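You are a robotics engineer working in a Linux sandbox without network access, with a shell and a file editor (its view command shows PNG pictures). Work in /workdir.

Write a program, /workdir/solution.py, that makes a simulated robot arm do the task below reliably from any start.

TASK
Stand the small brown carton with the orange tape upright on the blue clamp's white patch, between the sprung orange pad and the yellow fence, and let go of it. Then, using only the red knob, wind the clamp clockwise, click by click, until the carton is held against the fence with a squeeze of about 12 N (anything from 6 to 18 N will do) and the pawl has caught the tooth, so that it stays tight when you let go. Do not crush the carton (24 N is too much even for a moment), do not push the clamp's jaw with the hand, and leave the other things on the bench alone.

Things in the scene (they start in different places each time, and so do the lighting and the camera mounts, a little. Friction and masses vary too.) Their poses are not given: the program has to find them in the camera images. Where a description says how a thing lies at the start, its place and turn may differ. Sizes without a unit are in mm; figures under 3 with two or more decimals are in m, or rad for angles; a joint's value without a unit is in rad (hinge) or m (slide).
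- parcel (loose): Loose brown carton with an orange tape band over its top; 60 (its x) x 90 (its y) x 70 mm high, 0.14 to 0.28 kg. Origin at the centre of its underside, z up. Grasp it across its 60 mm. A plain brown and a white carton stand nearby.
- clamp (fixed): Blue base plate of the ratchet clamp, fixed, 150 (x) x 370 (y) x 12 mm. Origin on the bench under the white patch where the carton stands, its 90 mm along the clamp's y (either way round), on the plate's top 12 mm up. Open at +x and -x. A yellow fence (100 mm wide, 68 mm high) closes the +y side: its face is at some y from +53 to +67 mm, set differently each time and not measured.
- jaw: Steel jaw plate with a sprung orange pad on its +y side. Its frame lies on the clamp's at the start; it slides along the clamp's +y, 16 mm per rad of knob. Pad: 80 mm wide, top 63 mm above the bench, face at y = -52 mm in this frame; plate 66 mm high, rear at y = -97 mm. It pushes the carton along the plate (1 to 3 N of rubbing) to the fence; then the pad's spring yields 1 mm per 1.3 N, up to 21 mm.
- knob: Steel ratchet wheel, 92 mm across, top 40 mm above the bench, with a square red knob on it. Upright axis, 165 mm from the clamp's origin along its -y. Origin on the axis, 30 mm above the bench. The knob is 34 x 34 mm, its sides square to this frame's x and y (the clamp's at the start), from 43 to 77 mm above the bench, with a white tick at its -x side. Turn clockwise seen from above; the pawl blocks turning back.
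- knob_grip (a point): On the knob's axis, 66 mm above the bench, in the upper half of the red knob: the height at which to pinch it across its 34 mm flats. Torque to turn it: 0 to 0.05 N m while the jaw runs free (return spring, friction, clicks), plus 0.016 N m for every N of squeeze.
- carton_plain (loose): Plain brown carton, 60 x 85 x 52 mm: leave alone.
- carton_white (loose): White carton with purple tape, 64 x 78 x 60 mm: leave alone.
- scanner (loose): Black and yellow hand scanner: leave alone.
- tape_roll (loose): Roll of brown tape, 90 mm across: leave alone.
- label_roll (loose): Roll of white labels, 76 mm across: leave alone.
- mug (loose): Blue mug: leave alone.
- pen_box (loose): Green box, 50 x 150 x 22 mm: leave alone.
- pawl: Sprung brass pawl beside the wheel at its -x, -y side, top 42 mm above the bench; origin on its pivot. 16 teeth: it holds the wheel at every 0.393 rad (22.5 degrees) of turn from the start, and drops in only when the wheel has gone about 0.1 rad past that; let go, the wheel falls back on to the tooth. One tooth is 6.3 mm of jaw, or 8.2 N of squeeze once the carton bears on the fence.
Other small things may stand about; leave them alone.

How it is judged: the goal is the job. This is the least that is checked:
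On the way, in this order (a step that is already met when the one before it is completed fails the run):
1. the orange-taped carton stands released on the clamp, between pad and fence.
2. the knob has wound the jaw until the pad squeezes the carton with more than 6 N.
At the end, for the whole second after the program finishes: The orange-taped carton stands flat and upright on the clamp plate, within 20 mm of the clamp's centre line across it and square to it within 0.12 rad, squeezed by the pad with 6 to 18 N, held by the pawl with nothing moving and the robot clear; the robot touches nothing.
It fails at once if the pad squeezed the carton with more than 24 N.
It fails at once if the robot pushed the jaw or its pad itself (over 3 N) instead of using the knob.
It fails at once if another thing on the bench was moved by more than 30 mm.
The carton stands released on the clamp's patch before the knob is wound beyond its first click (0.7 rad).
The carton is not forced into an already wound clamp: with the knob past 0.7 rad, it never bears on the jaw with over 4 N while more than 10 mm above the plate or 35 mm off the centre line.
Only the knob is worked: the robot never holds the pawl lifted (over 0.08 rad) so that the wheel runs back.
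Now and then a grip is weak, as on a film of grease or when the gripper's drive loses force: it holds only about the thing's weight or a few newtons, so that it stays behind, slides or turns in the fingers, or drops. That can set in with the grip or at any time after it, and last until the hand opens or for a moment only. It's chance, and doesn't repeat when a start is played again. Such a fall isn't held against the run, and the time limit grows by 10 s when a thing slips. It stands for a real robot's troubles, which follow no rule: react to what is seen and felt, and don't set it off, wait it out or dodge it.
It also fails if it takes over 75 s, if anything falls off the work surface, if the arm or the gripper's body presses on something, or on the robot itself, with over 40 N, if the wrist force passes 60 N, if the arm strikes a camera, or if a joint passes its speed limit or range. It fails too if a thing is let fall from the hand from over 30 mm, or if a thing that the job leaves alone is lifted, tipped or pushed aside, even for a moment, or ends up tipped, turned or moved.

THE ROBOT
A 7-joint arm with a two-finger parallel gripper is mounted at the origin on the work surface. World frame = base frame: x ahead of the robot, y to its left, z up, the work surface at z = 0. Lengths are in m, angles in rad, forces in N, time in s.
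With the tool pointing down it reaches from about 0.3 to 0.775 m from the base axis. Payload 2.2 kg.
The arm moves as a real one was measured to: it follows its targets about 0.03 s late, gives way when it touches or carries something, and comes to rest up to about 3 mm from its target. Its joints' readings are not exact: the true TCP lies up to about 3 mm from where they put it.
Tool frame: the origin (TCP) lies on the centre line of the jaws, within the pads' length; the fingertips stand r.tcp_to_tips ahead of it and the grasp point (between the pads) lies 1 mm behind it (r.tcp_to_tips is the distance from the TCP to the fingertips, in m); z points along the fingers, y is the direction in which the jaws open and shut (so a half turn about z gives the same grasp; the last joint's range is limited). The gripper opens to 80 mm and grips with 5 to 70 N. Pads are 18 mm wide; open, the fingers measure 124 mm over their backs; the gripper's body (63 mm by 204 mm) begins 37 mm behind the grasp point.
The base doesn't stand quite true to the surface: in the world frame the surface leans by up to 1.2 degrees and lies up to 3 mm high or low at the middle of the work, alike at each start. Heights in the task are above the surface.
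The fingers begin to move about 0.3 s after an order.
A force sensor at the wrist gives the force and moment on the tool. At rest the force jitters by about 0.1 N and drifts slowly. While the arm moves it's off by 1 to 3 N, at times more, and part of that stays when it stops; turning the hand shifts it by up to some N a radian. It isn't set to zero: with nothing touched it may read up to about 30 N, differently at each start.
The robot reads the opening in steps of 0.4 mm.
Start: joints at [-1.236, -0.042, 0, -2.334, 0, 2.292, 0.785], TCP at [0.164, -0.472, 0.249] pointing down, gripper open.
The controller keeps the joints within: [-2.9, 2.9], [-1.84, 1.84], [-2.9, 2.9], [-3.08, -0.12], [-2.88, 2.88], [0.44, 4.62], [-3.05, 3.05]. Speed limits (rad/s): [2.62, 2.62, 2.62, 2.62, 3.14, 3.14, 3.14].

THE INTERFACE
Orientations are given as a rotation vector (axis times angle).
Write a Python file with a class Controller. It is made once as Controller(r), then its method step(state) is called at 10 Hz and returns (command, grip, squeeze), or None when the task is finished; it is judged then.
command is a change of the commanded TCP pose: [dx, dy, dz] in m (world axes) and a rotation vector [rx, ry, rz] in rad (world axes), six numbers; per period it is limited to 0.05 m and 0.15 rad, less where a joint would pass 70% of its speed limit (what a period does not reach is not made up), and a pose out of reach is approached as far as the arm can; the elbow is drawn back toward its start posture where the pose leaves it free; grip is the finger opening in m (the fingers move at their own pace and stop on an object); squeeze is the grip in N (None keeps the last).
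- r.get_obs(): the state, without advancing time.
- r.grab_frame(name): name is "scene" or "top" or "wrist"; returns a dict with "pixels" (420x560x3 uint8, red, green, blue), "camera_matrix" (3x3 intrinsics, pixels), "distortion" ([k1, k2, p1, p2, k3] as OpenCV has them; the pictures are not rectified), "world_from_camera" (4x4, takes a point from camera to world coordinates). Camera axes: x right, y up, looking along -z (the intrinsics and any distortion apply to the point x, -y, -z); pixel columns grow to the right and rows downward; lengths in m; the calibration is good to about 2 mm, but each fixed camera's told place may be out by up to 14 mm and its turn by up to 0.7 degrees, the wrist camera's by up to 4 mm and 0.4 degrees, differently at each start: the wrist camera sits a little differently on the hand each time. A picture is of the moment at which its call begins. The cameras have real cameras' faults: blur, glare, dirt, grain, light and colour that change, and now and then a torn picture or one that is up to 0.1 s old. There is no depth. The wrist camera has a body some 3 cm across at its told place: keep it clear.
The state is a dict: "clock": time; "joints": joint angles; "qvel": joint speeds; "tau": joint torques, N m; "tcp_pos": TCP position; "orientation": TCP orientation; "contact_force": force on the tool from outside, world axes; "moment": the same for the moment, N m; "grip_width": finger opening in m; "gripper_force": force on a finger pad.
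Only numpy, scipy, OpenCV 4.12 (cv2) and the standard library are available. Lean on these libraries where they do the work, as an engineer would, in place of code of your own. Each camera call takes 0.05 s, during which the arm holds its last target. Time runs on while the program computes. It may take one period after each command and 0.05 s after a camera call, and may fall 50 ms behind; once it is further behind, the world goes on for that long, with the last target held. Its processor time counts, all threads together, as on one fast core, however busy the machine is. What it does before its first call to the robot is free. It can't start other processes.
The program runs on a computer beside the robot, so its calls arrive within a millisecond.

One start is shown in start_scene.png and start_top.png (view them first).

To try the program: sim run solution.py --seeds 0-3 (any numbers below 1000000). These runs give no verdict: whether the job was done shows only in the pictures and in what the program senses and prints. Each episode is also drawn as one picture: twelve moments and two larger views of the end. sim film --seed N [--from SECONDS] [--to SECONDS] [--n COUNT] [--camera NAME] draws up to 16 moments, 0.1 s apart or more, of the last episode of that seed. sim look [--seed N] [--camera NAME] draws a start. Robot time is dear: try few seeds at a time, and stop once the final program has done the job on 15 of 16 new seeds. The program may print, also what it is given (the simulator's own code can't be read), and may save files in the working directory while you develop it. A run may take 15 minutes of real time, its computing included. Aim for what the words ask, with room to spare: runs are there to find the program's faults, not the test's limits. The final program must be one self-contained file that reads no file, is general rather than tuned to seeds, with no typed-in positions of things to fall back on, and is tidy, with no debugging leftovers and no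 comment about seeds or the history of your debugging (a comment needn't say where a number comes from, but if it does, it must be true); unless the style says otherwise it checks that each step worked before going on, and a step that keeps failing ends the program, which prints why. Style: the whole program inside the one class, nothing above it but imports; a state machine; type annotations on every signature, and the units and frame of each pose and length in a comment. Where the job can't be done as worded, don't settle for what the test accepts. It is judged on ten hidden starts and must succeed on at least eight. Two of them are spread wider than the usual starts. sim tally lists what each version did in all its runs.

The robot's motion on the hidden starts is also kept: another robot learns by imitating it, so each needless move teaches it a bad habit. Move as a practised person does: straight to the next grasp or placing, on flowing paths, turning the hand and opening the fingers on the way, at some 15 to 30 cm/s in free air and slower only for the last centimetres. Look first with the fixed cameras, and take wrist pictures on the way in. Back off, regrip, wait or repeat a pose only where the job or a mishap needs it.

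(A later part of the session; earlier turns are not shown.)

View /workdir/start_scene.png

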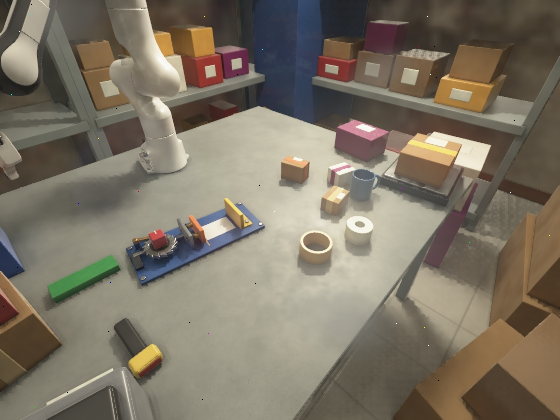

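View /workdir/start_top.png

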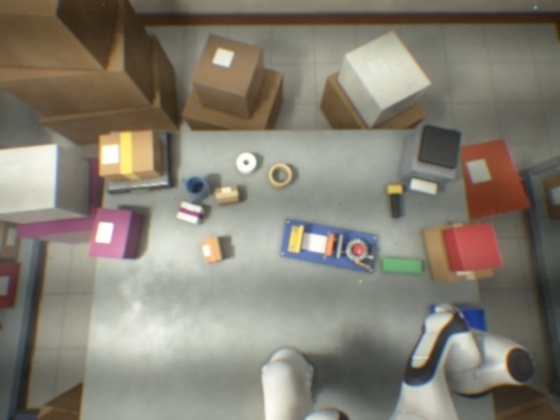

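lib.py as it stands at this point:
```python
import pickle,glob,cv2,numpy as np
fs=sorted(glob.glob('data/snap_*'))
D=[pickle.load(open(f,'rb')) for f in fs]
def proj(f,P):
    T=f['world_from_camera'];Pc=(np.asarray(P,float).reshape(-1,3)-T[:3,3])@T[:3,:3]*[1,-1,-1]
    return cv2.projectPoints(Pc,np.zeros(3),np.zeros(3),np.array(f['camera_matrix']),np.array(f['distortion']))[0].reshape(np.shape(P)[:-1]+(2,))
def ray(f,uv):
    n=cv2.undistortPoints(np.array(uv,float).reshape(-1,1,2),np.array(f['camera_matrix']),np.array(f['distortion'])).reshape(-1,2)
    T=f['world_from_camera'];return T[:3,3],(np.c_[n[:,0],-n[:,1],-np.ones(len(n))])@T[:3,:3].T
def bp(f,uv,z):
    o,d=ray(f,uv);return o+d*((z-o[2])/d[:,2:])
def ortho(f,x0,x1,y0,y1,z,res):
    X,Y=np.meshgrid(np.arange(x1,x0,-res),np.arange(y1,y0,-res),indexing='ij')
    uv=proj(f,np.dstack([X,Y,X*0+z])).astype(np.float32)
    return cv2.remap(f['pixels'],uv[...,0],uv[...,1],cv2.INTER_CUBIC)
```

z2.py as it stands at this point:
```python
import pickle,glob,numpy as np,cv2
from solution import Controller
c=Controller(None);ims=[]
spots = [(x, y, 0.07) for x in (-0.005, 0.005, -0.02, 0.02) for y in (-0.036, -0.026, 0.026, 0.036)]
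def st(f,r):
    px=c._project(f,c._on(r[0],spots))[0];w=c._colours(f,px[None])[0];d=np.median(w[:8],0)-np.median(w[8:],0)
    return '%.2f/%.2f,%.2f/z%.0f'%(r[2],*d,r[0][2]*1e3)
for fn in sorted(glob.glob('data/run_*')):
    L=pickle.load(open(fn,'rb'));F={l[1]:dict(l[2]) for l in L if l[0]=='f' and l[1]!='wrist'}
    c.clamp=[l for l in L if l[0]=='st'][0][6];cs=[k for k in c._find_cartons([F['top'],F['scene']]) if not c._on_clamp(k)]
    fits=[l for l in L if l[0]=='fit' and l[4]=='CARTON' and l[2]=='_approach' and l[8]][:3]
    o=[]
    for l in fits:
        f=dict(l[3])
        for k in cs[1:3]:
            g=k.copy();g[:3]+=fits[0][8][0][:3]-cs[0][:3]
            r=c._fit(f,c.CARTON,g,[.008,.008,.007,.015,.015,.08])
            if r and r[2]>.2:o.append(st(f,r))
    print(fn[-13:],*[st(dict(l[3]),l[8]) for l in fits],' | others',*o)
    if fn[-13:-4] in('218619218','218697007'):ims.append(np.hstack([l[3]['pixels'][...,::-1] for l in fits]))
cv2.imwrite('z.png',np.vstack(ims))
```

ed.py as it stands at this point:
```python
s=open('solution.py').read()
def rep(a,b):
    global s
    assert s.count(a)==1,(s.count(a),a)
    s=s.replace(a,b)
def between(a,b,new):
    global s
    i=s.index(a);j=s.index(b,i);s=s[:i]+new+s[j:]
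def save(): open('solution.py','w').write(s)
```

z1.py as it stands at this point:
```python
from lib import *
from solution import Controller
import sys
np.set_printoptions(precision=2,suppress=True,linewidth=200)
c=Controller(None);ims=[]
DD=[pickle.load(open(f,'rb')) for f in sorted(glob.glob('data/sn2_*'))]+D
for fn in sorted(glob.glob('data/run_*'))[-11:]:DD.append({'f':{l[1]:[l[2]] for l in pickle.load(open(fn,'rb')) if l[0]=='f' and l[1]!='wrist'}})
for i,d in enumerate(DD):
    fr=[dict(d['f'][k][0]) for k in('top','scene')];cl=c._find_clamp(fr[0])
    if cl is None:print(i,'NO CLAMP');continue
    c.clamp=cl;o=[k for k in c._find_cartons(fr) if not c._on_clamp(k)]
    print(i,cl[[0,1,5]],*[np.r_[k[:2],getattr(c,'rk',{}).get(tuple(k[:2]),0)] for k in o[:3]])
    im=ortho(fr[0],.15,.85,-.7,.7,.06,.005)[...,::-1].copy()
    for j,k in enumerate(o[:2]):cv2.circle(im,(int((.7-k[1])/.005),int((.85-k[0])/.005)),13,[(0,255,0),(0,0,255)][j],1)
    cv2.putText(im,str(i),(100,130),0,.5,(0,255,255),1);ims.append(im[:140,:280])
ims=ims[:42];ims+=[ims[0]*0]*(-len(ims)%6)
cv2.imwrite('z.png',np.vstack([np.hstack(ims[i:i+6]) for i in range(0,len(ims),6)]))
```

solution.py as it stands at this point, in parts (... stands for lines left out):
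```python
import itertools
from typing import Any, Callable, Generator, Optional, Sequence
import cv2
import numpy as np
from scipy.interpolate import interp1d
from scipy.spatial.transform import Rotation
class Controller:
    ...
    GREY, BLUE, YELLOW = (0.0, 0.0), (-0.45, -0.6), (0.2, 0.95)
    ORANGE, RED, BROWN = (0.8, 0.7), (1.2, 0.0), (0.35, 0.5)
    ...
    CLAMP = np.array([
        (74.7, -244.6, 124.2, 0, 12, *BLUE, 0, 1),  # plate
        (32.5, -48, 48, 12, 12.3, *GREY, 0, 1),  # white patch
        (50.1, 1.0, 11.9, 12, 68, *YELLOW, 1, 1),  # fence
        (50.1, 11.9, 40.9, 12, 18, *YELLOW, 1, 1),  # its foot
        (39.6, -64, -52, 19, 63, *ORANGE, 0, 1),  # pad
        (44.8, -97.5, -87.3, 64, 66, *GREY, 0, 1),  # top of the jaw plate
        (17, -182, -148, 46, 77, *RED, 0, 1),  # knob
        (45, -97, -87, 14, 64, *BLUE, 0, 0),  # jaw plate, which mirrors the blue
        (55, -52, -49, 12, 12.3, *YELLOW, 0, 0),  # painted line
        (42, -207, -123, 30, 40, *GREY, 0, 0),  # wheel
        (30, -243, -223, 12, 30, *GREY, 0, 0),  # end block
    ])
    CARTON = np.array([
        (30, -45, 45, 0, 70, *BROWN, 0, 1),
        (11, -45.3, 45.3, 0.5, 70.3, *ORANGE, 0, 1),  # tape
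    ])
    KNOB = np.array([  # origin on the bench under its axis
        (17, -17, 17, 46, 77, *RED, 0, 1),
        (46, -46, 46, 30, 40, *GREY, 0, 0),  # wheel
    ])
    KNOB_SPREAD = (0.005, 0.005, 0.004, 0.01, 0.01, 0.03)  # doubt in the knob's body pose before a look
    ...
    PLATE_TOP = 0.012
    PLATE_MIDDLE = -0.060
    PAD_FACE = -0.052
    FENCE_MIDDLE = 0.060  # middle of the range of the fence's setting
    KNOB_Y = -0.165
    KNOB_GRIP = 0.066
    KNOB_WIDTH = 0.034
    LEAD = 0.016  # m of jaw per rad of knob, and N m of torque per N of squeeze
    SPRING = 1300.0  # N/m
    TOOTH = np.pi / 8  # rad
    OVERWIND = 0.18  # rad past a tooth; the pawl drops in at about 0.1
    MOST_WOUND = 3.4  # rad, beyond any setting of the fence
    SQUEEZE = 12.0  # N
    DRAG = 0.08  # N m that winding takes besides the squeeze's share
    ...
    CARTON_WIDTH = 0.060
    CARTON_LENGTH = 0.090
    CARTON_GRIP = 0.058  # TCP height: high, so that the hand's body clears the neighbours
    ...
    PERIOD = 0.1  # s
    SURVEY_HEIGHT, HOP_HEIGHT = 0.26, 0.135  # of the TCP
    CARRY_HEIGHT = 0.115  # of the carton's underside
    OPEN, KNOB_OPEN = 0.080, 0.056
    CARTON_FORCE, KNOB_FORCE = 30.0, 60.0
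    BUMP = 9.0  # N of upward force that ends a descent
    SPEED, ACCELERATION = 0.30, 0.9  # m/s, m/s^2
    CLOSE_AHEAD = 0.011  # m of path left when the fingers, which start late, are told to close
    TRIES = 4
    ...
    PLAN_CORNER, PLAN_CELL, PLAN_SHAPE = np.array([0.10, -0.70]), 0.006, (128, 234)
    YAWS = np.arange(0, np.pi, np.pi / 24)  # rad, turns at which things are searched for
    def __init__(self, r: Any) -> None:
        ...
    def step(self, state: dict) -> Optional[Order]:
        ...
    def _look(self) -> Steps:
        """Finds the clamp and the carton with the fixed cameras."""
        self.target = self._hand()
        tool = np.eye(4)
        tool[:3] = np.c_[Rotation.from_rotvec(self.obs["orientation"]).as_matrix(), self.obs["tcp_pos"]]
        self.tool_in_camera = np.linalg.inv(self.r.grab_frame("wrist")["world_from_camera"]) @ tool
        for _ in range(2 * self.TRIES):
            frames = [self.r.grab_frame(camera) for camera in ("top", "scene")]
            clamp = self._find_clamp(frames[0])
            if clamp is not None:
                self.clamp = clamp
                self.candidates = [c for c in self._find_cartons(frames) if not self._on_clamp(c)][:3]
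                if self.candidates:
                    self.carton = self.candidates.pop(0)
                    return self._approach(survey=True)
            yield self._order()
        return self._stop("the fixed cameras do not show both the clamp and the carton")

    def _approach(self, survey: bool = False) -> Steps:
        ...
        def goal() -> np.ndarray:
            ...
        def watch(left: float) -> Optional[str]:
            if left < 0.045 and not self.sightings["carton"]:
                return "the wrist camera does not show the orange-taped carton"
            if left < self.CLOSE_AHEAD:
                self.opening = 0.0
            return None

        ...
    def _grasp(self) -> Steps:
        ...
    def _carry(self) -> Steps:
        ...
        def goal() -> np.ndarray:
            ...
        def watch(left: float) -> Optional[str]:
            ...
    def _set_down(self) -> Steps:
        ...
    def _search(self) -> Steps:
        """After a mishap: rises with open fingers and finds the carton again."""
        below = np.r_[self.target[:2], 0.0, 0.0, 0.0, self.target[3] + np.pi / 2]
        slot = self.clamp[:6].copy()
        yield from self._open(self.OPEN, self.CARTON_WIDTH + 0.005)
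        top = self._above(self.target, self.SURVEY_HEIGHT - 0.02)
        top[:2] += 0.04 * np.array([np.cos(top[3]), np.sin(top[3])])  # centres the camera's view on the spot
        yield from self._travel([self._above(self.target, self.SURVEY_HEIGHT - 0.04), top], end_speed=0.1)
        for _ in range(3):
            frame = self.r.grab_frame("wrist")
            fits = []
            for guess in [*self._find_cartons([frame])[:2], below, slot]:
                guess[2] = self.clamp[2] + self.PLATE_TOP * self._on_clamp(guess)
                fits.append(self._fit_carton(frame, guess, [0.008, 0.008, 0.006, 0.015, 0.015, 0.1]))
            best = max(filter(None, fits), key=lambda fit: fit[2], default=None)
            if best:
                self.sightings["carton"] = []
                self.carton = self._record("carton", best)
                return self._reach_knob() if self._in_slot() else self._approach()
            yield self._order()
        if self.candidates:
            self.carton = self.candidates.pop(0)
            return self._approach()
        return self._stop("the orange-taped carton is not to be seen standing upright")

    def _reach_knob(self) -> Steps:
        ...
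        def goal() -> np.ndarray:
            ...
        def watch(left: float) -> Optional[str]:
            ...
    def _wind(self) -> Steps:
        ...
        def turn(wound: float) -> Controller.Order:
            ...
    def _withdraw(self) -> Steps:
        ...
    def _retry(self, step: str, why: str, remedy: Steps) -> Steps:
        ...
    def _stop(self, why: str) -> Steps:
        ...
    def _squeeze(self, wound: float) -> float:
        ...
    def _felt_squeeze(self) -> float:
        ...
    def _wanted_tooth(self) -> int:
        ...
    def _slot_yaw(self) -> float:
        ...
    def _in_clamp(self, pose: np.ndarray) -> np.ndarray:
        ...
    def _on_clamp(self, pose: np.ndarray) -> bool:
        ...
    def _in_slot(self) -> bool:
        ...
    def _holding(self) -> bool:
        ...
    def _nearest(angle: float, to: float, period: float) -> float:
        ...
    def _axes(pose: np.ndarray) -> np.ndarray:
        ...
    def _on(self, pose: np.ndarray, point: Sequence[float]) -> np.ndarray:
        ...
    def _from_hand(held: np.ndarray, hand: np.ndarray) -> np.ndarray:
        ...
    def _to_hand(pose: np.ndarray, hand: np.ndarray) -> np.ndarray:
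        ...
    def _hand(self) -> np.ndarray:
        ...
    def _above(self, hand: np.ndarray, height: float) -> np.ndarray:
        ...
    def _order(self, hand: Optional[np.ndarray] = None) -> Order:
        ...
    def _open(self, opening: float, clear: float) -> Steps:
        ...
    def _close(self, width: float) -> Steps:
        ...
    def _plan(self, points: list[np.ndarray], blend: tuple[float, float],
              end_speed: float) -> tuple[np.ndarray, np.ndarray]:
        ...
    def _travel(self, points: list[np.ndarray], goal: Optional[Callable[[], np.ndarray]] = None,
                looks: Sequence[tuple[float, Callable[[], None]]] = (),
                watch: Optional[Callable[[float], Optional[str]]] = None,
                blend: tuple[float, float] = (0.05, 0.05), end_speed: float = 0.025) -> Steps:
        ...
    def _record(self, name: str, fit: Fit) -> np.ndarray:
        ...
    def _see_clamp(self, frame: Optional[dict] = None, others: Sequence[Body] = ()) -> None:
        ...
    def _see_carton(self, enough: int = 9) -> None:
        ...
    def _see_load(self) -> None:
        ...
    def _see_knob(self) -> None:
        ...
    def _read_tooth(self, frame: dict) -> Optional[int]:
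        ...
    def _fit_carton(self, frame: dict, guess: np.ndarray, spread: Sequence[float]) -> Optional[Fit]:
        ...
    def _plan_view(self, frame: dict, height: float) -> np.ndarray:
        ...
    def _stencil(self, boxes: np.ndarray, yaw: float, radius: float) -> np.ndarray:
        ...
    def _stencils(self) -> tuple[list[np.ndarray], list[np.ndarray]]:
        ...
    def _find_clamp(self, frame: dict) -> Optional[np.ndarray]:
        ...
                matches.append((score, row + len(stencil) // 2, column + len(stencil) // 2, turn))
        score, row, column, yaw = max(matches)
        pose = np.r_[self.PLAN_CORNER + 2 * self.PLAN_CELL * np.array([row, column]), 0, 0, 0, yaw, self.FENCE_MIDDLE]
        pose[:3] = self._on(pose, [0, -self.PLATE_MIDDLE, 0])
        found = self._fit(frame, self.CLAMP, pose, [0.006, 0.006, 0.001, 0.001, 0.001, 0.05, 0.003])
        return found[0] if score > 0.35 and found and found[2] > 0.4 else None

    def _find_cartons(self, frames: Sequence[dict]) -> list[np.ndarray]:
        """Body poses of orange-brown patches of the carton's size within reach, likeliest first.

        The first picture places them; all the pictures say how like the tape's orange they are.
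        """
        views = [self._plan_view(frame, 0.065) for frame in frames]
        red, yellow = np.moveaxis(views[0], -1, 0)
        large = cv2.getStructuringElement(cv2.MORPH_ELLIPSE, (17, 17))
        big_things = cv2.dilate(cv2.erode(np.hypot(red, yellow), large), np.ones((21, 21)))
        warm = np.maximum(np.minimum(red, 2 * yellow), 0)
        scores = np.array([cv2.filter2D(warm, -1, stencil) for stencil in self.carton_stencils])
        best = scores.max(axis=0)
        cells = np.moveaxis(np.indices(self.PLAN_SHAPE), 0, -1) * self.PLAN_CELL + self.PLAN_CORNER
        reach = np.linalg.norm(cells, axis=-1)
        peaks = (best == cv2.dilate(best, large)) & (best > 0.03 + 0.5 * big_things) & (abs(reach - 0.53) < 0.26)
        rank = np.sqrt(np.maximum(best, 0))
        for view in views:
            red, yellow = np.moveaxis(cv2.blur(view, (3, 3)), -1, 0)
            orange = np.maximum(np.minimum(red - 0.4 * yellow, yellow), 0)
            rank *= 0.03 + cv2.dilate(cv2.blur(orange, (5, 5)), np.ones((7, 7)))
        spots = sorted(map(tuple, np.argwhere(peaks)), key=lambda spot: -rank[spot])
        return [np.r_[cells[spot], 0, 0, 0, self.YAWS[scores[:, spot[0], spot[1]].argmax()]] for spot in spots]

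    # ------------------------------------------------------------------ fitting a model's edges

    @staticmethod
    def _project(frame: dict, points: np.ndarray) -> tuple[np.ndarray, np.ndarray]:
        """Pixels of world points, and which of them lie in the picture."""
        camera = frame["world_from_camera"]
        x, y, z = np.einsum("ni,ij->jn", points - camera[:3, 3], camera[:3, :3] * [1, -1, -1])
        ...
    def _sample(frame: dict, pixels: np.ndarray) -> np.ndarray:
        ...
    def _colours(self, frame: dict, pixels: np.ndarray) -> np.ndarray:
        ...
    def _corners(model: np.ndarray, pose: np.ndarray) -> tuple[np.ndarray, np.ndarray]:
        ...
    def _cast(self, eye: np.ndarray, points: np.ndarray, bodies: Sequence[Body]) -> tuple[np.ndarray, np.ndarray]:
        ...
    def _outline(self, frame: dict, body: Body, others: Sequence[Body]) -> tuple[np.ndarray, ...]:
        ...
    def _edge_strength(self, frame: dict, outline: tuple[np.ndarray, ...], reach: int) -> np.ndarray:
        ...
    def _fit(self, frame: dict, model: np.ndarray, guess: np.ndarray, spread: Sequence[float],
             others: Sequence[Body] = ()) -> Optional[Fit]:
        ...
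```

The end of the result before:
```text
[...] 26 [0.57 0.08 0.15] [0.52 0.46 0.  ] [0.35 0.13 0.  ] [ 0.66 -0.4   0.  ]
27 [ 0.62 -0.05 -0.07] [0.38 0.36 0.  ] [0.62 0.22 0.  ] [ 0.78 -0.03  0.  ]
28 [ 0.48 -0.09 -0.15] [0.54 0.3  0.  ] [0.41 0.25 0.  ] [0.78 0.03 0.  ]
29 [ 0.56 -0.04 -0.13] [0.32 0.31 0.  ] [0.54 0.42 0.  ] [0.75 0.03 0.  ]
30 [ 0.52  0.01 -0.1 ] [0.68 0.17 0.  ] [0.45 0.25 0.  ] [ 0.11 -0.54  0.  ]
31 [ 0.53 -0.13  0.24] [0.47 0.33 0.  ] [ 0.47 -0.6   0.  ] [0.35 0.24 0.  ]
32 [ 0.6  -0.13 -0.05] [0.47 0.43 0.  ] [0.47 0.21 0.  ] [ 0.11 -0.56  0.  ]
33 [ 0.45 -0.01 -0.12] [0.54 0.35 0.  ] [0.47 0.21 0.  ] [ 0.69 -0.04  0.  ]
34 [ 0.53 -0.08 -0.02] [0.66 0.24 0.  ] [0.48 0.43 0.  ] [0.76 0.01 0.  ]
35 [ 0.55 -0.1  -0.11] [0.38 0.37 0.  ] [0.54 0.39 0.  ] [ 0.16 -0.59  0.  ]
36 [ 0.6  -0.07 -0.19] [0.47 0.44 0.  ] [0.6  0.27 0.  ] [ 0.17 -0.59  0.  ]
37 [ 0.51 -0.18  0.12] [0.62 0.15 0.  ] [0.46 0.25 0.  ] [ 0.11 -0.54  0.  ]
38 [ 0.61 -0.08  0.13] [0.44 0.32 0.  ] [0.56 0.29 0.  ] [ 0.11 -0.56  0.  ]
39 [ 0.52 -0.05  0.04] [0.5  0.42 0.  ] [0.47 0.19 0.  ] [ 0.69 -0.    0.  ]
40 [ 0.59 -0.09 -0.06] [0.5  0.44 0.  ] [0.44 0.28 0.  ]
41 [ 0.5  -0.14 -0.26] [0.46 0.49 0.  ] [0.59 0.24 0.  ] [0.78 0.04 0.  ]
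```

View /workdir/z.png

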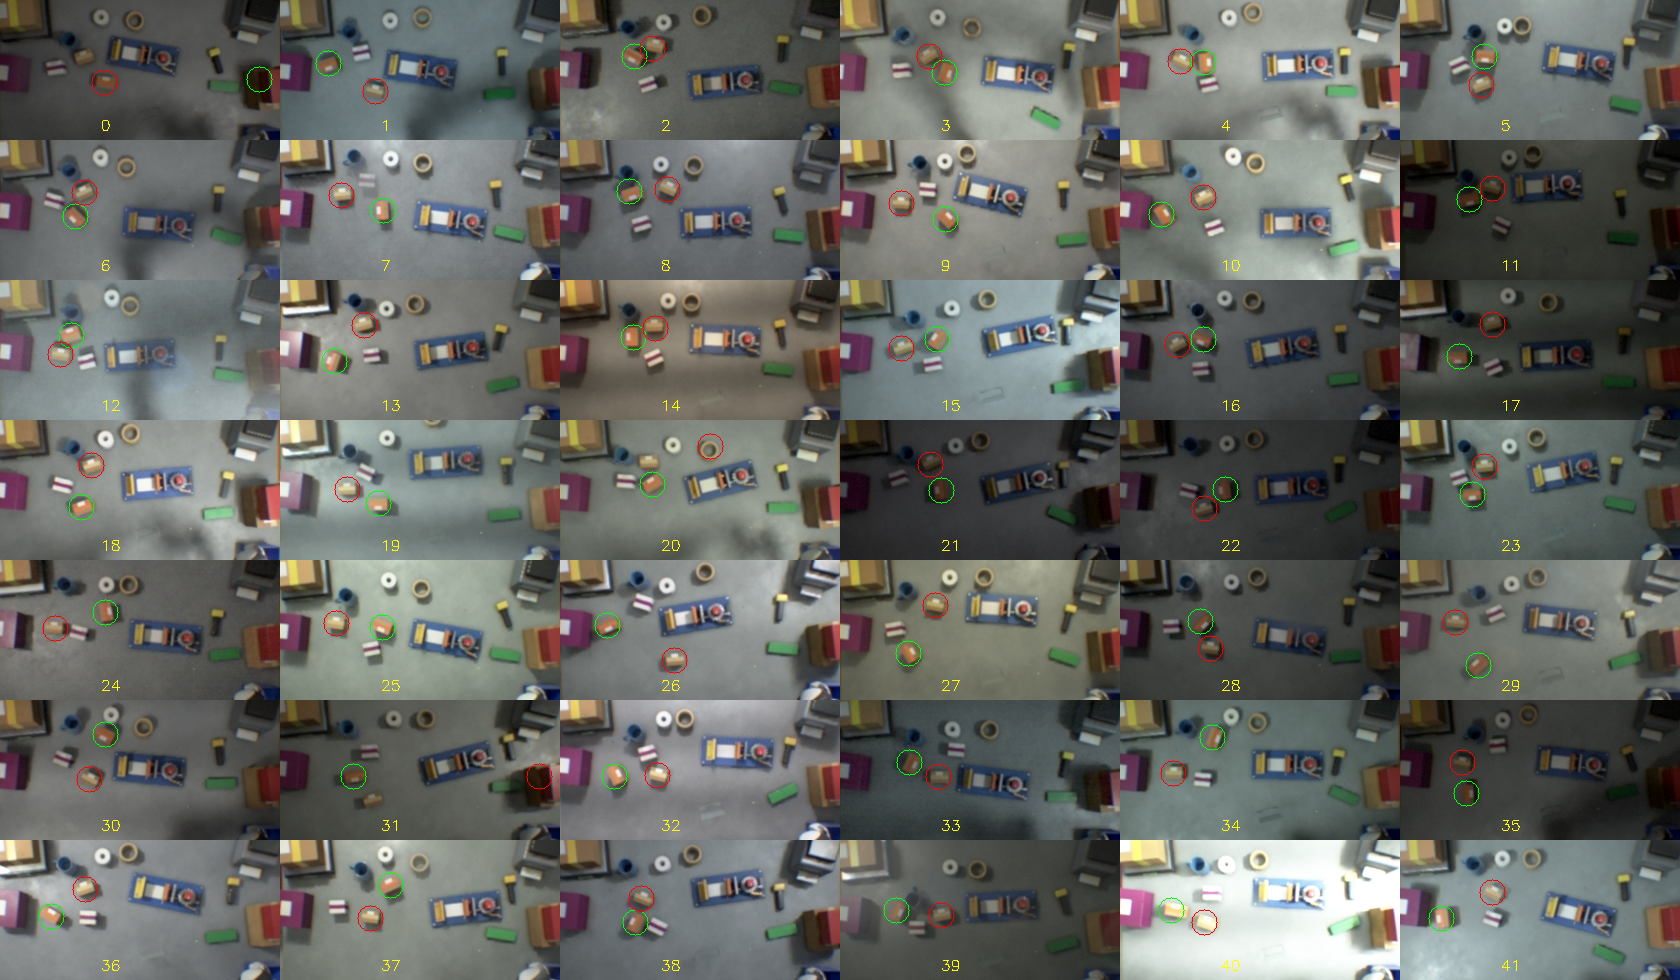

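```bash
cd /workdir; cat > z2.py <<'E'
from lib import *
from solution import Controller
np.set_printoptions(precision=2,suppress=True,linewidth=200)
c=Controller(None)
DD=[pickle.load(open(f,'rb')) for f in sorted(glob.glob('data/sn2_*'))]+D
T,F,P=[],[],[]
for i,d in enumerate(DD):
    fr=[dict(d['f'][k][0]) for k in('top','scene')];c.clamp=c._find_clamp(fr[0])
    o=[k for k in c._find_cartons(fr) if not c._on_clamp(k)]
    V=[c._plan_view(f,.065) for f in fr];warm=np.maximum(np.minimum(V[0][...,0],2*V[0][...,1]),0)
    best=np.max([cv2.filter2D(warm,-1,s) for s in c.carton_stencils],0)
    el=lambda n:cv2.getStructuringElement(cv2.MORPH_ELLIPSE,(n,n))
    big=[cv2.dilate(cv2.erode(cv2.blur(np.maximum(v[...,0],0),(3,3)),el(21)),np.ones((25,25))) for v in V]
    E=[]
    for v in V:
        r,y=np.moveaxis(cv2.blur(v,(3,3)),-1,0);E.append(cv2.dilate(cv2.blur(np.maximum(np.minimum(r-.4*y,y),0),(5,5)),np.ones((7,7))))
    true=1 if i==0 else 0
    for j,k in enumerate(o[:6]):
        s=tuple(np.rint((k[:2]-c.PLAN_CORNER)/c.PLAN_CELL).astype(int))
        r=c._fit(fr[0],c.CARTON[:1],k,[.004,.004,.001,.001,.001,.1])
        row=[i,*k[:2],best[s],big[0][s],big[1][s],E[0][s],E[1][s],r[2] if r else 0]
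        (T if j==true else F if (k[1]<-.5 and k[0]>.28) else P).append(row)
for n,A in(('true',T),('stack',F),('other',P)):
    A=np.array(A);print(n,len(A));print(np.percentile(A[:,3:],[0,5,50,95,100],axis=0))
print(np.array(F))
E
python3 z2.py
```

```text
true 57
[[0.08 0.   0.   0.03 0.02 0.5 ]
 [0.15 0.   0.   0.14 0.09 0.53]
 [0.21 0.01 0.01 0.24 0.2  0.72]
 [0.25 0.02 0.25 0.29 0.3  0.91]
 [0.29 0.06 0.63 0.31 0.31 0.96]]
stack 2
[[0.28 0.25 0.   0.39 0.12 0.26]
 [0.28 0.26 0.   0.4  0.12 0.27]
 [0.29 0.38 0.   0.41 0.14 0.35]
 [0.29 0.49 0.   0.42 0.15 0.43]
 [0.29 0.5  0.   0.42 0.15 0.44]]
other 204
[[0.03 0.   0.   0.   0.   0.  ]
 [0.04 0.   0.   0.01 0.   0.05]
 [0.07 0.   0.   0.06 0.02 0.27]
 [0.12 0.01 0.01 0.12 0.08 0.81]
 [0.15 0.01 0.06 0.16 0.22 0.97]]
[[ 0.    0.45 -0.6   0.29  0.5   0.    0.39  0.15  0.44]
 [31.    0.47 -0.6   0.28  0.25  0.    0.42  0.12  0.26]]
```

```bash
cd /workdir; python3 - <<'E'
import ed;from ed import rep,between
between("    def _find_cartons(","    # ------------------------------------------------------------------ fitting",'''    def _find_cartons(self, frames: Sequence[dict]) -> list[tuple[float, np.ndarray]]:
        """Ranks and body poses of orange-brown patches of the carton's size within reach, best first.

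        The first picture places them; all the pictures say how like the tape's orange they are.
        """
        views = [self._plan_view(frame, 0.065) for frame in frames]
        red, yellow = np.moveaxis(views[0], -1, 0)
        warm = np.maximum(np.minimum(red, 2 * yellow), 0)
        scores = np.array([cv2.filter2D(warm, -1, stencil) for stencil in self.carton_stencils])
        best = scores.max(axis=0)

        # Redness in which a disc wider than the carton fits belongs to a big box.
        disc = cv2.getStructuringElement(cv2.MORPH_ELLIPSE, (19, 19))
        big_boxes = cv2.dilate(cv2.erode(cv2.blur(np.maximum(red, 0), (3, 3)), disc), np.ones((23, 23)))
        cells = np.moveaxis(np.indices(self.PLAN_SHAPE), 0, -1) * self.PLAN_CELL + self.PLAN_CORNER
        reach = np.linalg.norm(cells, axis=-1)
        peaks = (best == cv2.dilate(best, np.ones((13, 13)))) & (best > 0.03 + 1.5 * big_boxes)
        peaks &= (reach > 0.27) & (reach < 0.79)

        rank = np.sqrt(np.maximum(best, 0))
        for view in views:
            red, yellow = np.moveaxis(cv2.blur(view, (3, 3)), -1, 0)
            orange = np.maximum(np.minimum(red - 0.4 * yellow, yellow), 0)
            rank *= 0.03 + cv2.dilate(cv2.blur(orange, (5, 5)), np.ones((7, 7)))
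        spots = sorted(map(tuple, np.argwhere(peaks)), key=lambda spot: -rank[spot])
        return [(rank[spot], np.r_[cells[spot], 0, 0, 0, self.YAWS[scores[:, spot[0], spot[1]].argmax()]])
                for spot in spots]

    def _shortlist(self, frames: Sequence[dict]) -> list[np.ndarray]:
        """Body poses of the orange patches off the clamp that also have the carton's outline, best first."""
        patches = [(rank, pose) for rank, pose in self._find_cartons(frames) if not self._on_clamp(pose)]
        shaped = []
        for rank, pose in patches[:3]:
            found = self._fit(frames[0], self.CARTON[:1], pose, [0.004, 0.004, 0.001, 0.001, 0.001, 0.1])
            if found and found[2] > 0.3:
                shaped.append((rank * min(found[2], 0.55) ** 2, found[0]))
        return [pose for _, pose in sorted(shaped, key=lambda item: -item[0])]

''')
rep("[c for c in self._find_cartons(frames) if not self._on_clamp(c)][:3]","self._shortlist(frames)[:2]")
rep("for guess in [*self._find_cartons([frame])[:2], below, slot]:","for guess in [pose for _, pose in self._find_cartons([frame])[:2]] + [below, slot]:")
rep("if left < 0.045 and not","if left < 0.06 and not")
ed.save()
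E
cat > z1.py <<'E'
from lib import *
from solution import Controller
np.set_printoptions(precision=2,suppress=True,linewidth=200)
c=Controller(None);ims=[]
DD=[pickle.load(open(f,'rb')) for f in sorted(glob.glob('data/sn2_*'))]+D
for fn in sorted(glob.glob('data/run_*'))[-9:]:DD.append({'f':{l[1]:[l[2]] for l in pickle.load(open(fn,'rb')) if l[0]=='f' and l[1]!='wrist'}})
m=[]
for i,d in enumerate(DD):
    fr=[dict(d['f'][k][0]) for k in('top','scene')];c.clamp=c._find_clamp(fr[0])
    o=c._shortlist(fr);p=[k for k in c._find_cartons(fr) if not c._on_clamp(k[1])]
    m.append(p[0][0]/p[1][0] if len(p)>1 else 99)
    if np.linalg.norm(o[0][:2]-p[0][1][:2])>.012 or any(k[1][1]<-.5 and k[1][0]>.28 for k in p):print(i,o,p)
    im=ortho(fr[0],.25,.75,.05,.6,.07,.004)[...,::-1].copy();im=np.clip(im*(110/np.median(im)),0,255).astype(np.uint8)
    q=c._on(o[0],[(x,y,0) for x,y in((-.04,-.055),(.04,-.055),(.04,.055),(-.04,.055))])
    cv2.polylines(im,[np.c_[(.6-q[:,1])/.004,(.75-q[:,0])/.004].round().astype(np.int32)],True,(0,255,0));ims.append(im[:125,:137])
print(np.sort(m))
ims+=[ims[0]*0]*(-len(ims)%11)
cv2.imwrite('z.png',np.vstack([np.hstack(ims[i:i+11]) for i in range(0,len(ims),11)]))
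E
python3 z1.py
```

View /workdir/z.png

```text
32 [array([ 0.48,  0.42, -0.  ,  0.  ,  0.  ,  2.01]), array([ 0.48,  0.21, -0.  ,  0.  ,  0.  ,  2.93])] [(np.float32(0.016991569), array([0.47, 0.43, 0.  , 0.  , 0.  , 2.09])), (np.float32(0.0016837073), array([0.47, 0.21, 0.  , 0.  , 0.  , 2.88])), (np.float32(0.0007624505), array([ 0.11, -0.56,  0.  ,  0.  ,  0.  ,  0.92])), (np.float32(0.00066760654), array([ 0.65, -0.45,  0.  ,  0.  ,  0.  ,  0.26]))]
[ 2.83  3.18  3.53  3.56  4.06  4.08  4.37  4.47  4.5   4.71  4.87  4.96  5.06  5.11  5.15  5.27  5.31  5.52  6.3   6.38  6.63  6.96  7.12  7.15  7.34  7.52  7.56  7.63  7.72  8.27  8.38  8.39  8.45
  8.5   8.57  8.61  8.63  8.64  8.73  9.    9.07  9.28  9.4   9.5   9.58  9.86  9.87  9.92  9.98 10.09 10.13 10.23 10.36 10.59 10.6  10.73 11.05 11.65 11.86 12.15 12.98 13.25 14.22 15.54 16.   18.92]
```

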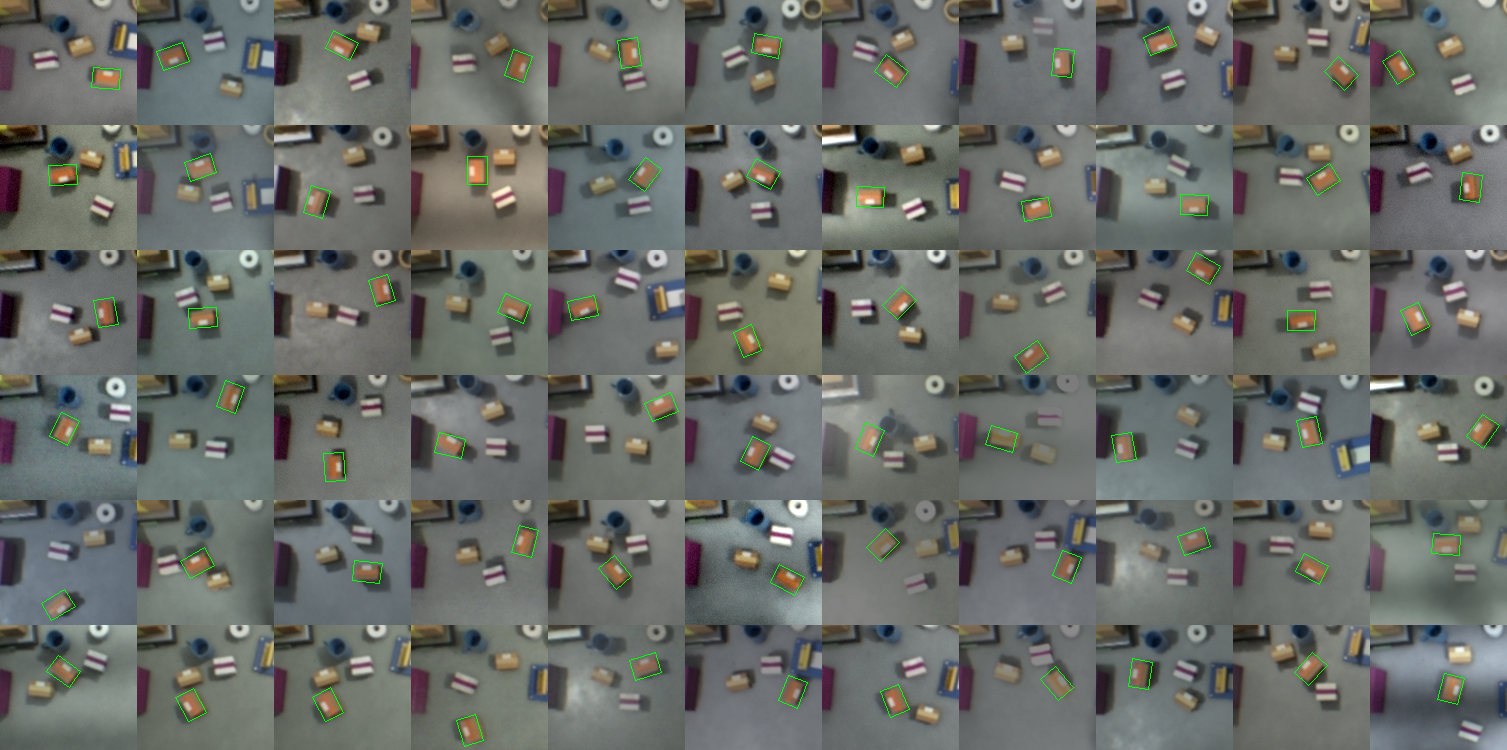

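```bash
cd /workdir; sim run solution.py --seeds 104,210,211 | grep -v drawn
```

```bash
cd /workdir; sim run solution.py --seeds 300-307 | grep -v drawn
```

```text
seed 104: ran (16.66 s, 0.06 s of it while the program computed)
  peaks (forces smoothed over 0.04 s; joint_speed as a share of its limit): {'wrist_N': 10.38, 'joint_speed': 0.33}
  printed:
    done: the pawl holds tooth 6, squeeze about 15.5 N
seed 210: ran (17.32 s, 0.07 s of it while the program computed)
  peaks (forces smoothed over 0.04 s; joint_speed as a share of its limit): {'wrist_N': 8.6, 'joint_speed': 0.3}
  printed:
    done: the pawl holds tooth 5, squeeze about 11.6 N
seed 211: ran (17.45 s, 0.05 s of it while the program computed)
  peaks (forces smoothed over 0.04 s; joint_speed as a share of its limit): {'wrist_N': 8.46, 'joint_speed': 0.41}
  printed:
    done: the pawl holds tooth 6, squeeze about 12.3 N
3 run
```

```text
seed 300: ran (17.35 s)
  peaks (forces smoothed over 0.04 s; joint_speed as a share of its limit): {'wrist_N': 9.13, 'joint_speed': 0.3}
  printed:
    done: the pawl holds tooth 6, squeeze about 14.2 N
seed 301: ran (18.31 s, 0.11 s of it while the program computed)
  peaks (forces smoothed over 0.04 s; joint_speed as a share of its limit): {'wrist_N': 5.7, 'joint_speed': 0.34}
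  printed:
    done: the pawl holds tooth 5, squeeze about 9.3 N
seed 302: ran (16.2 s)
  peaks (forces smoothed over 0.04 s; joint_speed as a share of its limit): {'wrist_N': 10.22, 'joint_speed': 0.42}
  printed:
    done: the pawl holds tooth 4, squeeze about 9.0 N
seed 303: ran (16.36 s, 0.06 s of it while the program computed)
  peaks (forces smoothed over 0.04 s; joint_speed as a share of its limit): {'wrist_N': 8.82, 'joint_speed': 0.36}
  printed:
    done: the pawl holds tooth 4, squeeze about 12.4 N
seed 304: ran (17.86 s, 0.16 s of it while the program computed)
  peaks (forces smoothed over 0.04 s; joint_speed as a share of its limit): {'wrist_N': 6.45, 'joint_speed': 0.39}
  printed:
    done: the pawl holds tooth 6, squeeze about 15.3 N
seed 305: ran (17.41 s, 0.11 s of it while the program computed)
  peaks (forces smoothed over 0.04 s; joint_speed as a share of its limit): {'wrist_N': 7.73, 'joint_speed': 0.38}
  printed:
    done: the pawl holds tooth 5, squeeze about 10.6 N
seed 306: ran (17.95 s, 0.15 s of it while the program computed)
  peaks (forces smoothed over 0.04 s; joint_speed as a share of its limit): {'wrist_N': 7.24, 'joint_speed': 0.33}
  printed:
    done: the pawl holds tooth 6, squeeze about 14.8 N
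seed 307: ran (17.45 s, 0.15 s of it while the program computed)
  peaks (forces smoothed over 0.04 s; joint_speed as a share of its limit): {'wrist_N': 10.93, 'joint_speed': 0.37}
  printed:
    done: the pawl holds tooth 4, squeeze about 11.7 N
8 run
```

```bash
cd /workdir; sim run solution.py --seeds 308-315 | grep -v drawn; sim film --seed 300 --from 0 --to 100 --n 2 --camera top; python3 -c "
import cv2,glob;print([(f,cv2.imread(f).shape) for f in glob.glob('pics/part*_300.png')])"
```

```text
seed 308: ran (16.91 s, 0.11 s of it while the program computed)
  peaks (forces smoothed over 0.04 s; joint_speed as a share of its limit): {'wrist_N': 5.34, 'joint_speed': 0.38}
  printed:
    done: the pawl holds tooth 4, squeeze about 11.8 N
seed 309: ran (16.66 s, 0.06 s of it while the program computed)
  peaks (forces smoothed over 0.04 s; joint_speed as a share of its limit): {'wrist_N': 5.44, 'joint_speed': 0.43}
  printed:
    done: the pawl holds tooth 5, squeeze about 10.3 N
seed 310: ran (16.72 s, 0.12 s of it while the program computed)
  peaks (forces smoothed over 0.04 s; joint_speed as a share of its limit): {'wrist_N': 5.75, 'joint_speed': 0.36}
  printed:
    done: the pawl holds tooth 4, squeeze about 9.2 N
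seed 311: ran (17.1 s, 0.1 s of it while the program computed)
  peaks (forces smoothed over 0.04 s; joint_speed as a share of its limit): {'wrist_N': 9.45, 'joint_speed': 0.45}
  printed:
    done: the pawl holds tooth 6, squeeze about 15.7 N
seed 312: ran (17.27 s, 0.07 s of it while the program computed)
  peaks (forces smoothed over 0.04 s; joint_speed as a share of its limit): {'wrist_N': 10.11, 'joint_speed': 0.29}
  printed:
    done: the pawl holds tooth 4, squeeze about 8.3 N
seed 313: ran (17.96 s, 0.06 s of it while the program computed)
  peaks (forces smoothed over 0.04 s; joint_speed as a share of its limit): {'wrist_N': 10.14, 'joint_speed': 0.39}
  printed:
    done: the pawl holds tooth 4, squeeze about 7.9 N
seed 314: ran (17.52 s, 0.07 s of it while the program computed)
  peaks (forces smoothed over 0.04 s; joint_speed as a share of its limit): {'wrist_N': 4.8, 'joint_speed': 0.31}
  printed:
    done: the pawl holds tooth 4, squeeze about 9.2 N
seed 315: ran (16.72 s, 0.07 s of it while the program computed)
  peaks (forces smoothed over 0.04 s; joint_speed as a share of its limit): {'wrist_N': 9.49, 'joint_speed': 0.39}
  printed:
    done: the pawl holds tooth 5, squeeze about 8.9 N
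8 run
picture: /workdir/pics/part_2_300.png
[('pics/part_2_300.png', (450, 1200, 3))]
```

```bash
cd /workdir; for s in 104 210 211 $(seq 301 315); do sim film --seed $s --from 0 --to 100 --n 2 --camera top >/dev/null & [ $(jobs -r | wc -l) -ge 4 ] && wait -n; done; wait; python3 - <<'E'
import cv2,glob,os,numpy as np
ims=[]
for s in [*range(300,316),104,210,211]:
    im=cv2.imread(max(glob.glob(f'pics/part*_{s}.png'),key=os.path.getmtime));a,b=im[120:320,140:460],im[120:320,740:1060]
    d=np.clip(cv2.absdiff(a,b).astype(int)*3,0,255).astype(np.uint8)
    t=np.hstack([b,d]);cv2.putText(t,str(s),(4,16),0,.6,(0,255,255),2);ims.append(t)
ims+=[ims[0]*0]*2
cv2.imwrite('z.png',np.vstack([np.hstack(ims[i:i+3]) for i in range(0,21,3)]))
E
sim tally solution.py | tail -15
```

View /workdir/z.png

```text
versions 1-7: 32 runs
version 8, fc.py: 1 runs, on seeds 15; peak wrist force 11 N, highest fall 0 mm, largest shift of a thing to be left alone 0 mm
version 9, fd.py: 1 runs, on seeds 16; peak wrist force 8 N, highest fall 0 mm, largest shift of a thing to be left alone 0 mm
version 10, fa.py: 1 runs, on seeds 13; peak wrist force 9 N, highest fall 24 mm, largest shift of a thing to be left alone 0 mm
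version 11, fb.py: 1 runs, on seeds 10; peak wrist force 5 N, highest fall 28 mm, largest shift of a thing to be left alone 0 mm
version 12, fd.py: 1 runs, on seeds 19; peak wrist force 5 N, highest fall 0 mm, largest shift of a thing to be left alone 0 mm
version 13, fc.py: 1 runs, on seeds 18; peak wrist force 9 N, highest fall 0 mm, largest shift of a thing to be left alone 0 mm
version 14, fa.py: 1 runs, on seeds 17; peak wrist force 10 N, highest fall 0 mm, largest shift of a thing to be left alone 0 mm
version 15, fb.py: 1 runs, on seeds 21; peak wrist force 11 N, highest fall 13 mm, largest shift of a thing to be left alone 0 mm
version 16, fa.py: 1 runs, on seeds 20; peak wrist force 11 N, highest fall 36 mm, largest shift of a thing to be left alone 0 mm
version 17, solution.py: 8 runs, on seeds 100-107; peak wrist force 64 N, highest fall 0 mm, largest shift of a thing to be left alone 0 mm
version 18, snap.py: 41 runs, on seeds 104,200-239; peak wrist force 0 N, highest fall 0 mm, largest shift of a thing to be left alone 0 mm
version 19, solution.py as it stands: 19 runs, on seeds 104,210-211,300-315; peak wrist force 11 N, highest fall 0 mm, largest shift of a thing to be left alone 0 mm
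```

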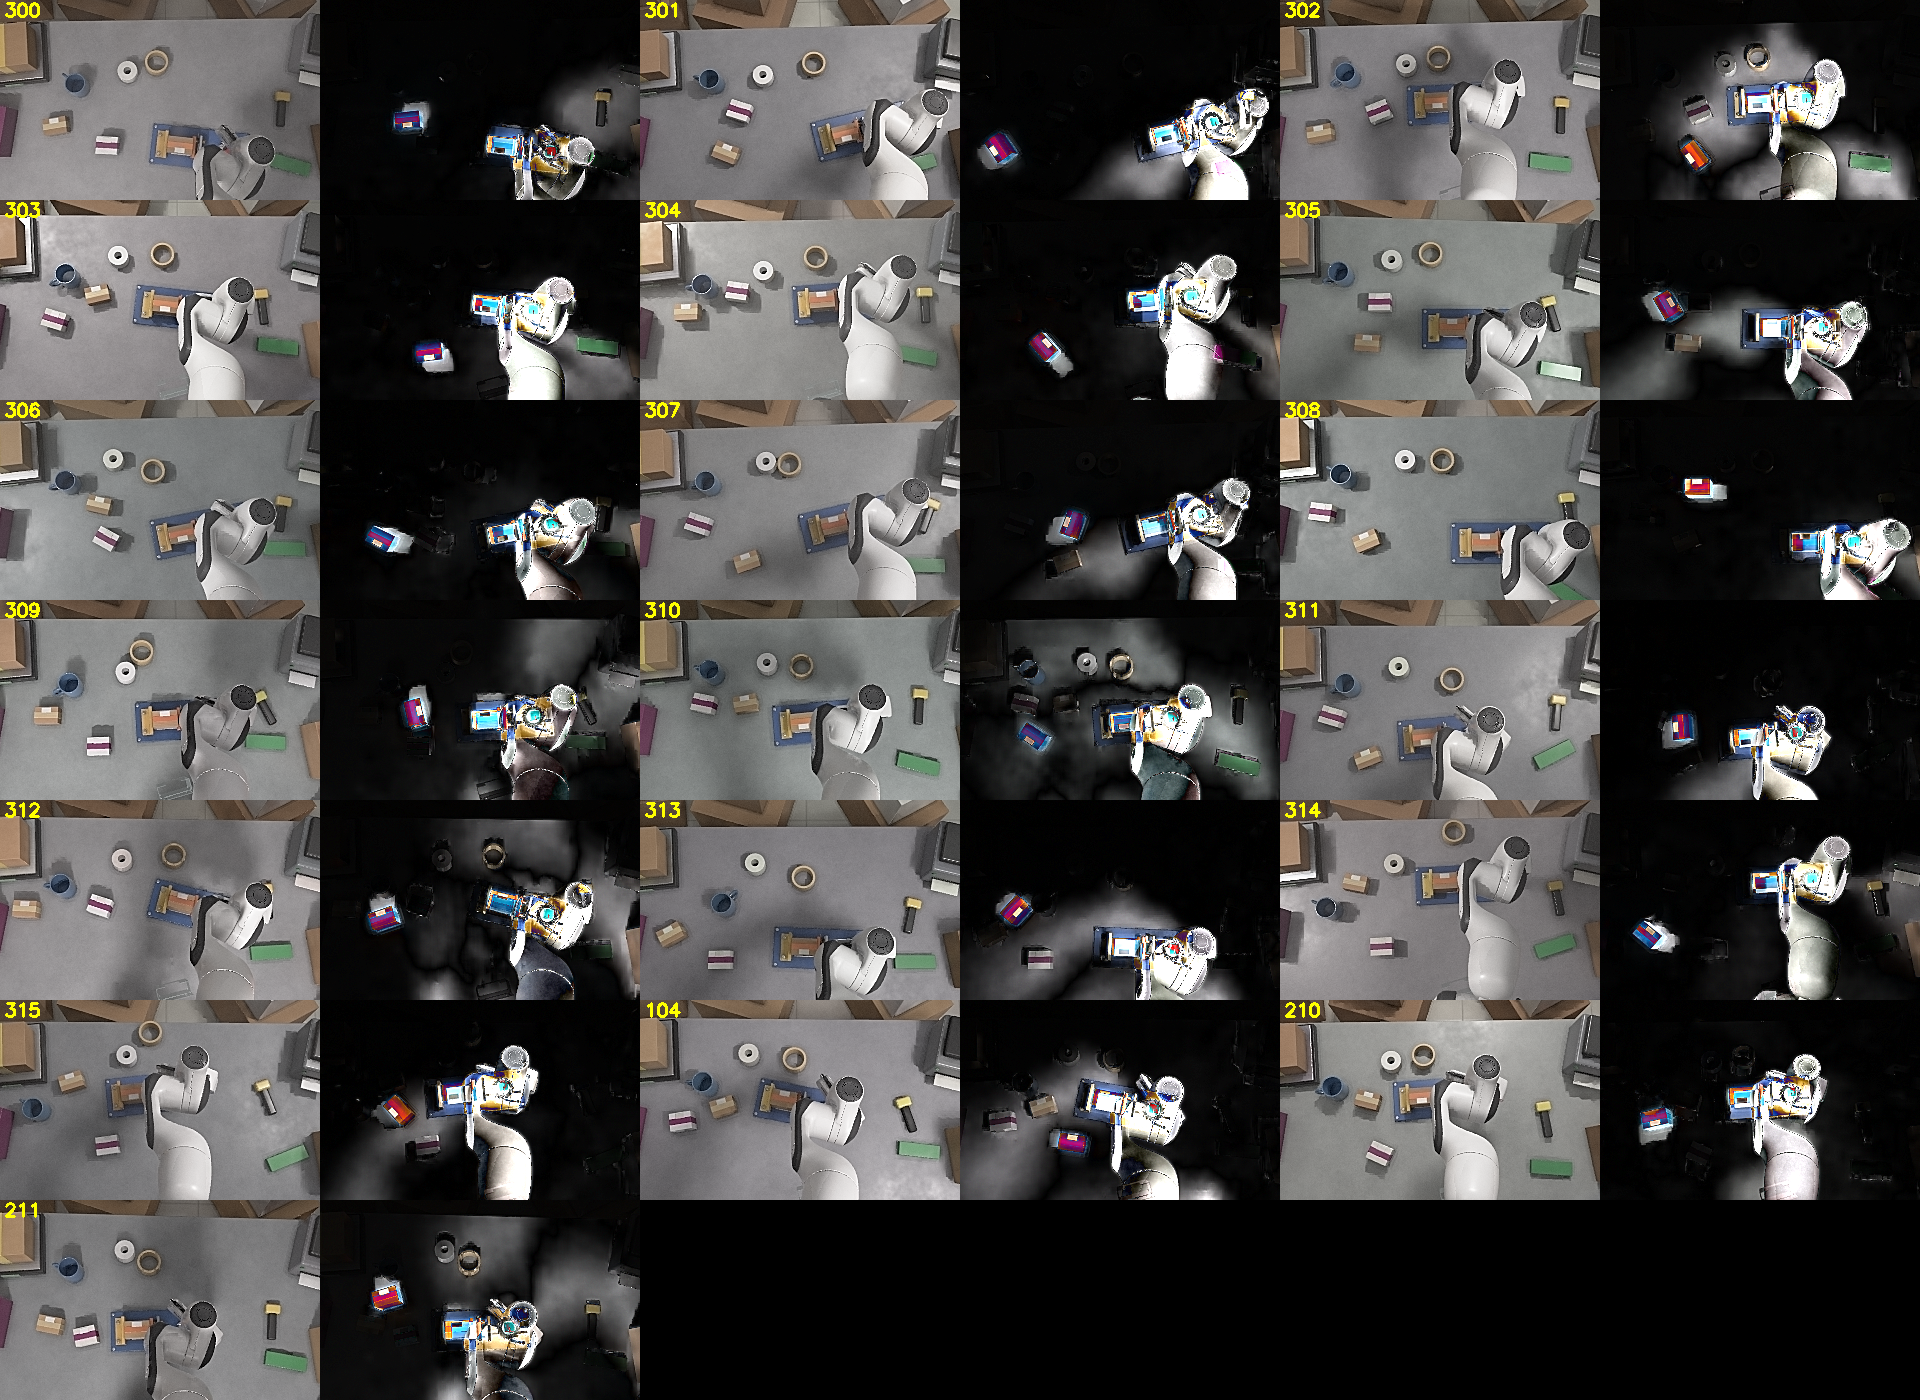

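```bash
cd /workdir; python3 - <<'E'
import ast
src=open('solution.py').read();t=ast.parse(src)
print([type(n).__name__ for n in t.body],len(src.splitlines()),max(map(len,src.splitlines())))
for n in ast.walk(t):
    if isinstance(n,ast.FunctionDef) and (n.returns is None or any(a.annotation is None and a.arg!='self' for a in n.args.args)):print('unannotated',n.name)
E
grep -niE "seed|dbg|debug|open\(['\"]|pickle|todo" solution.py; sim tally | head -12 | cut -c1-190
```

```text
['Import', 'ImportFrom', 'Import', 'Import', 'ImportFrom', 'ImportFrom', 'ClassDef'] 832 118
versions 1-7: 32 runs
version 8, fc.py: 1 runs, on seeds 15; peak wrist force 11 N, highest fall 0 mm, largest shift of a thing to be left alone 0 mm
version 9, fd.py: 1 runs, on seeds 16; peak wrist force 8 N, highest fall 0 mm, largest shift of a thing to be left alone 0 mm
version 10, fa.py: 1 runs, on seeds 13; peak wrist force 9 N, highest fall 24 mm, largest shift of a thing to be left alone 0 mm
version 11, fb.py: 1 runs, on seeds 10; peak wrist force 5 N, highest fall 28 mm, largest shift of a thing to be left alone 0 mm
version 12, fd.py: 1 runs, on seeds 19; peak wrist force 5 N, highest fall 0 mm, largest shift of a thing to be left alone 0 mm
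version 13, fc.py: 1 runs, on seeds 18; peak wrist force 9 N, highest fall 0 mm, largest shift of a thing to be left alone 0 mm
version 14, fa.py: 1 runs, on seeds 17; peak wrist force 10 N, highest fall 0 mm, largest shift of a thing to be left alone 0 mm
version 15, fb.py: 1 runs, on seeds 21; peak wrist force 11 N, highest fall 13 mm, largest shift of a thing to be left alone 0 mm
version 16, fa.py: 1 runs, on seeds 20; peak wrist force 11 N, highest fall 36 mm, largest shift of a thing to be left alone 0 mm
version 17, solution.py: 8 runs, on seeds 100-107; peak wrist force 64 N, highest fall 0 mm, largest shift of a thing to be left alone 0 mm
version 18, snap.py: 41 runs, on seeds 104,200-239; peak wrist force 0 N, highest fall 0 mm, largest shift of a thing to be left alone 0 mm
```

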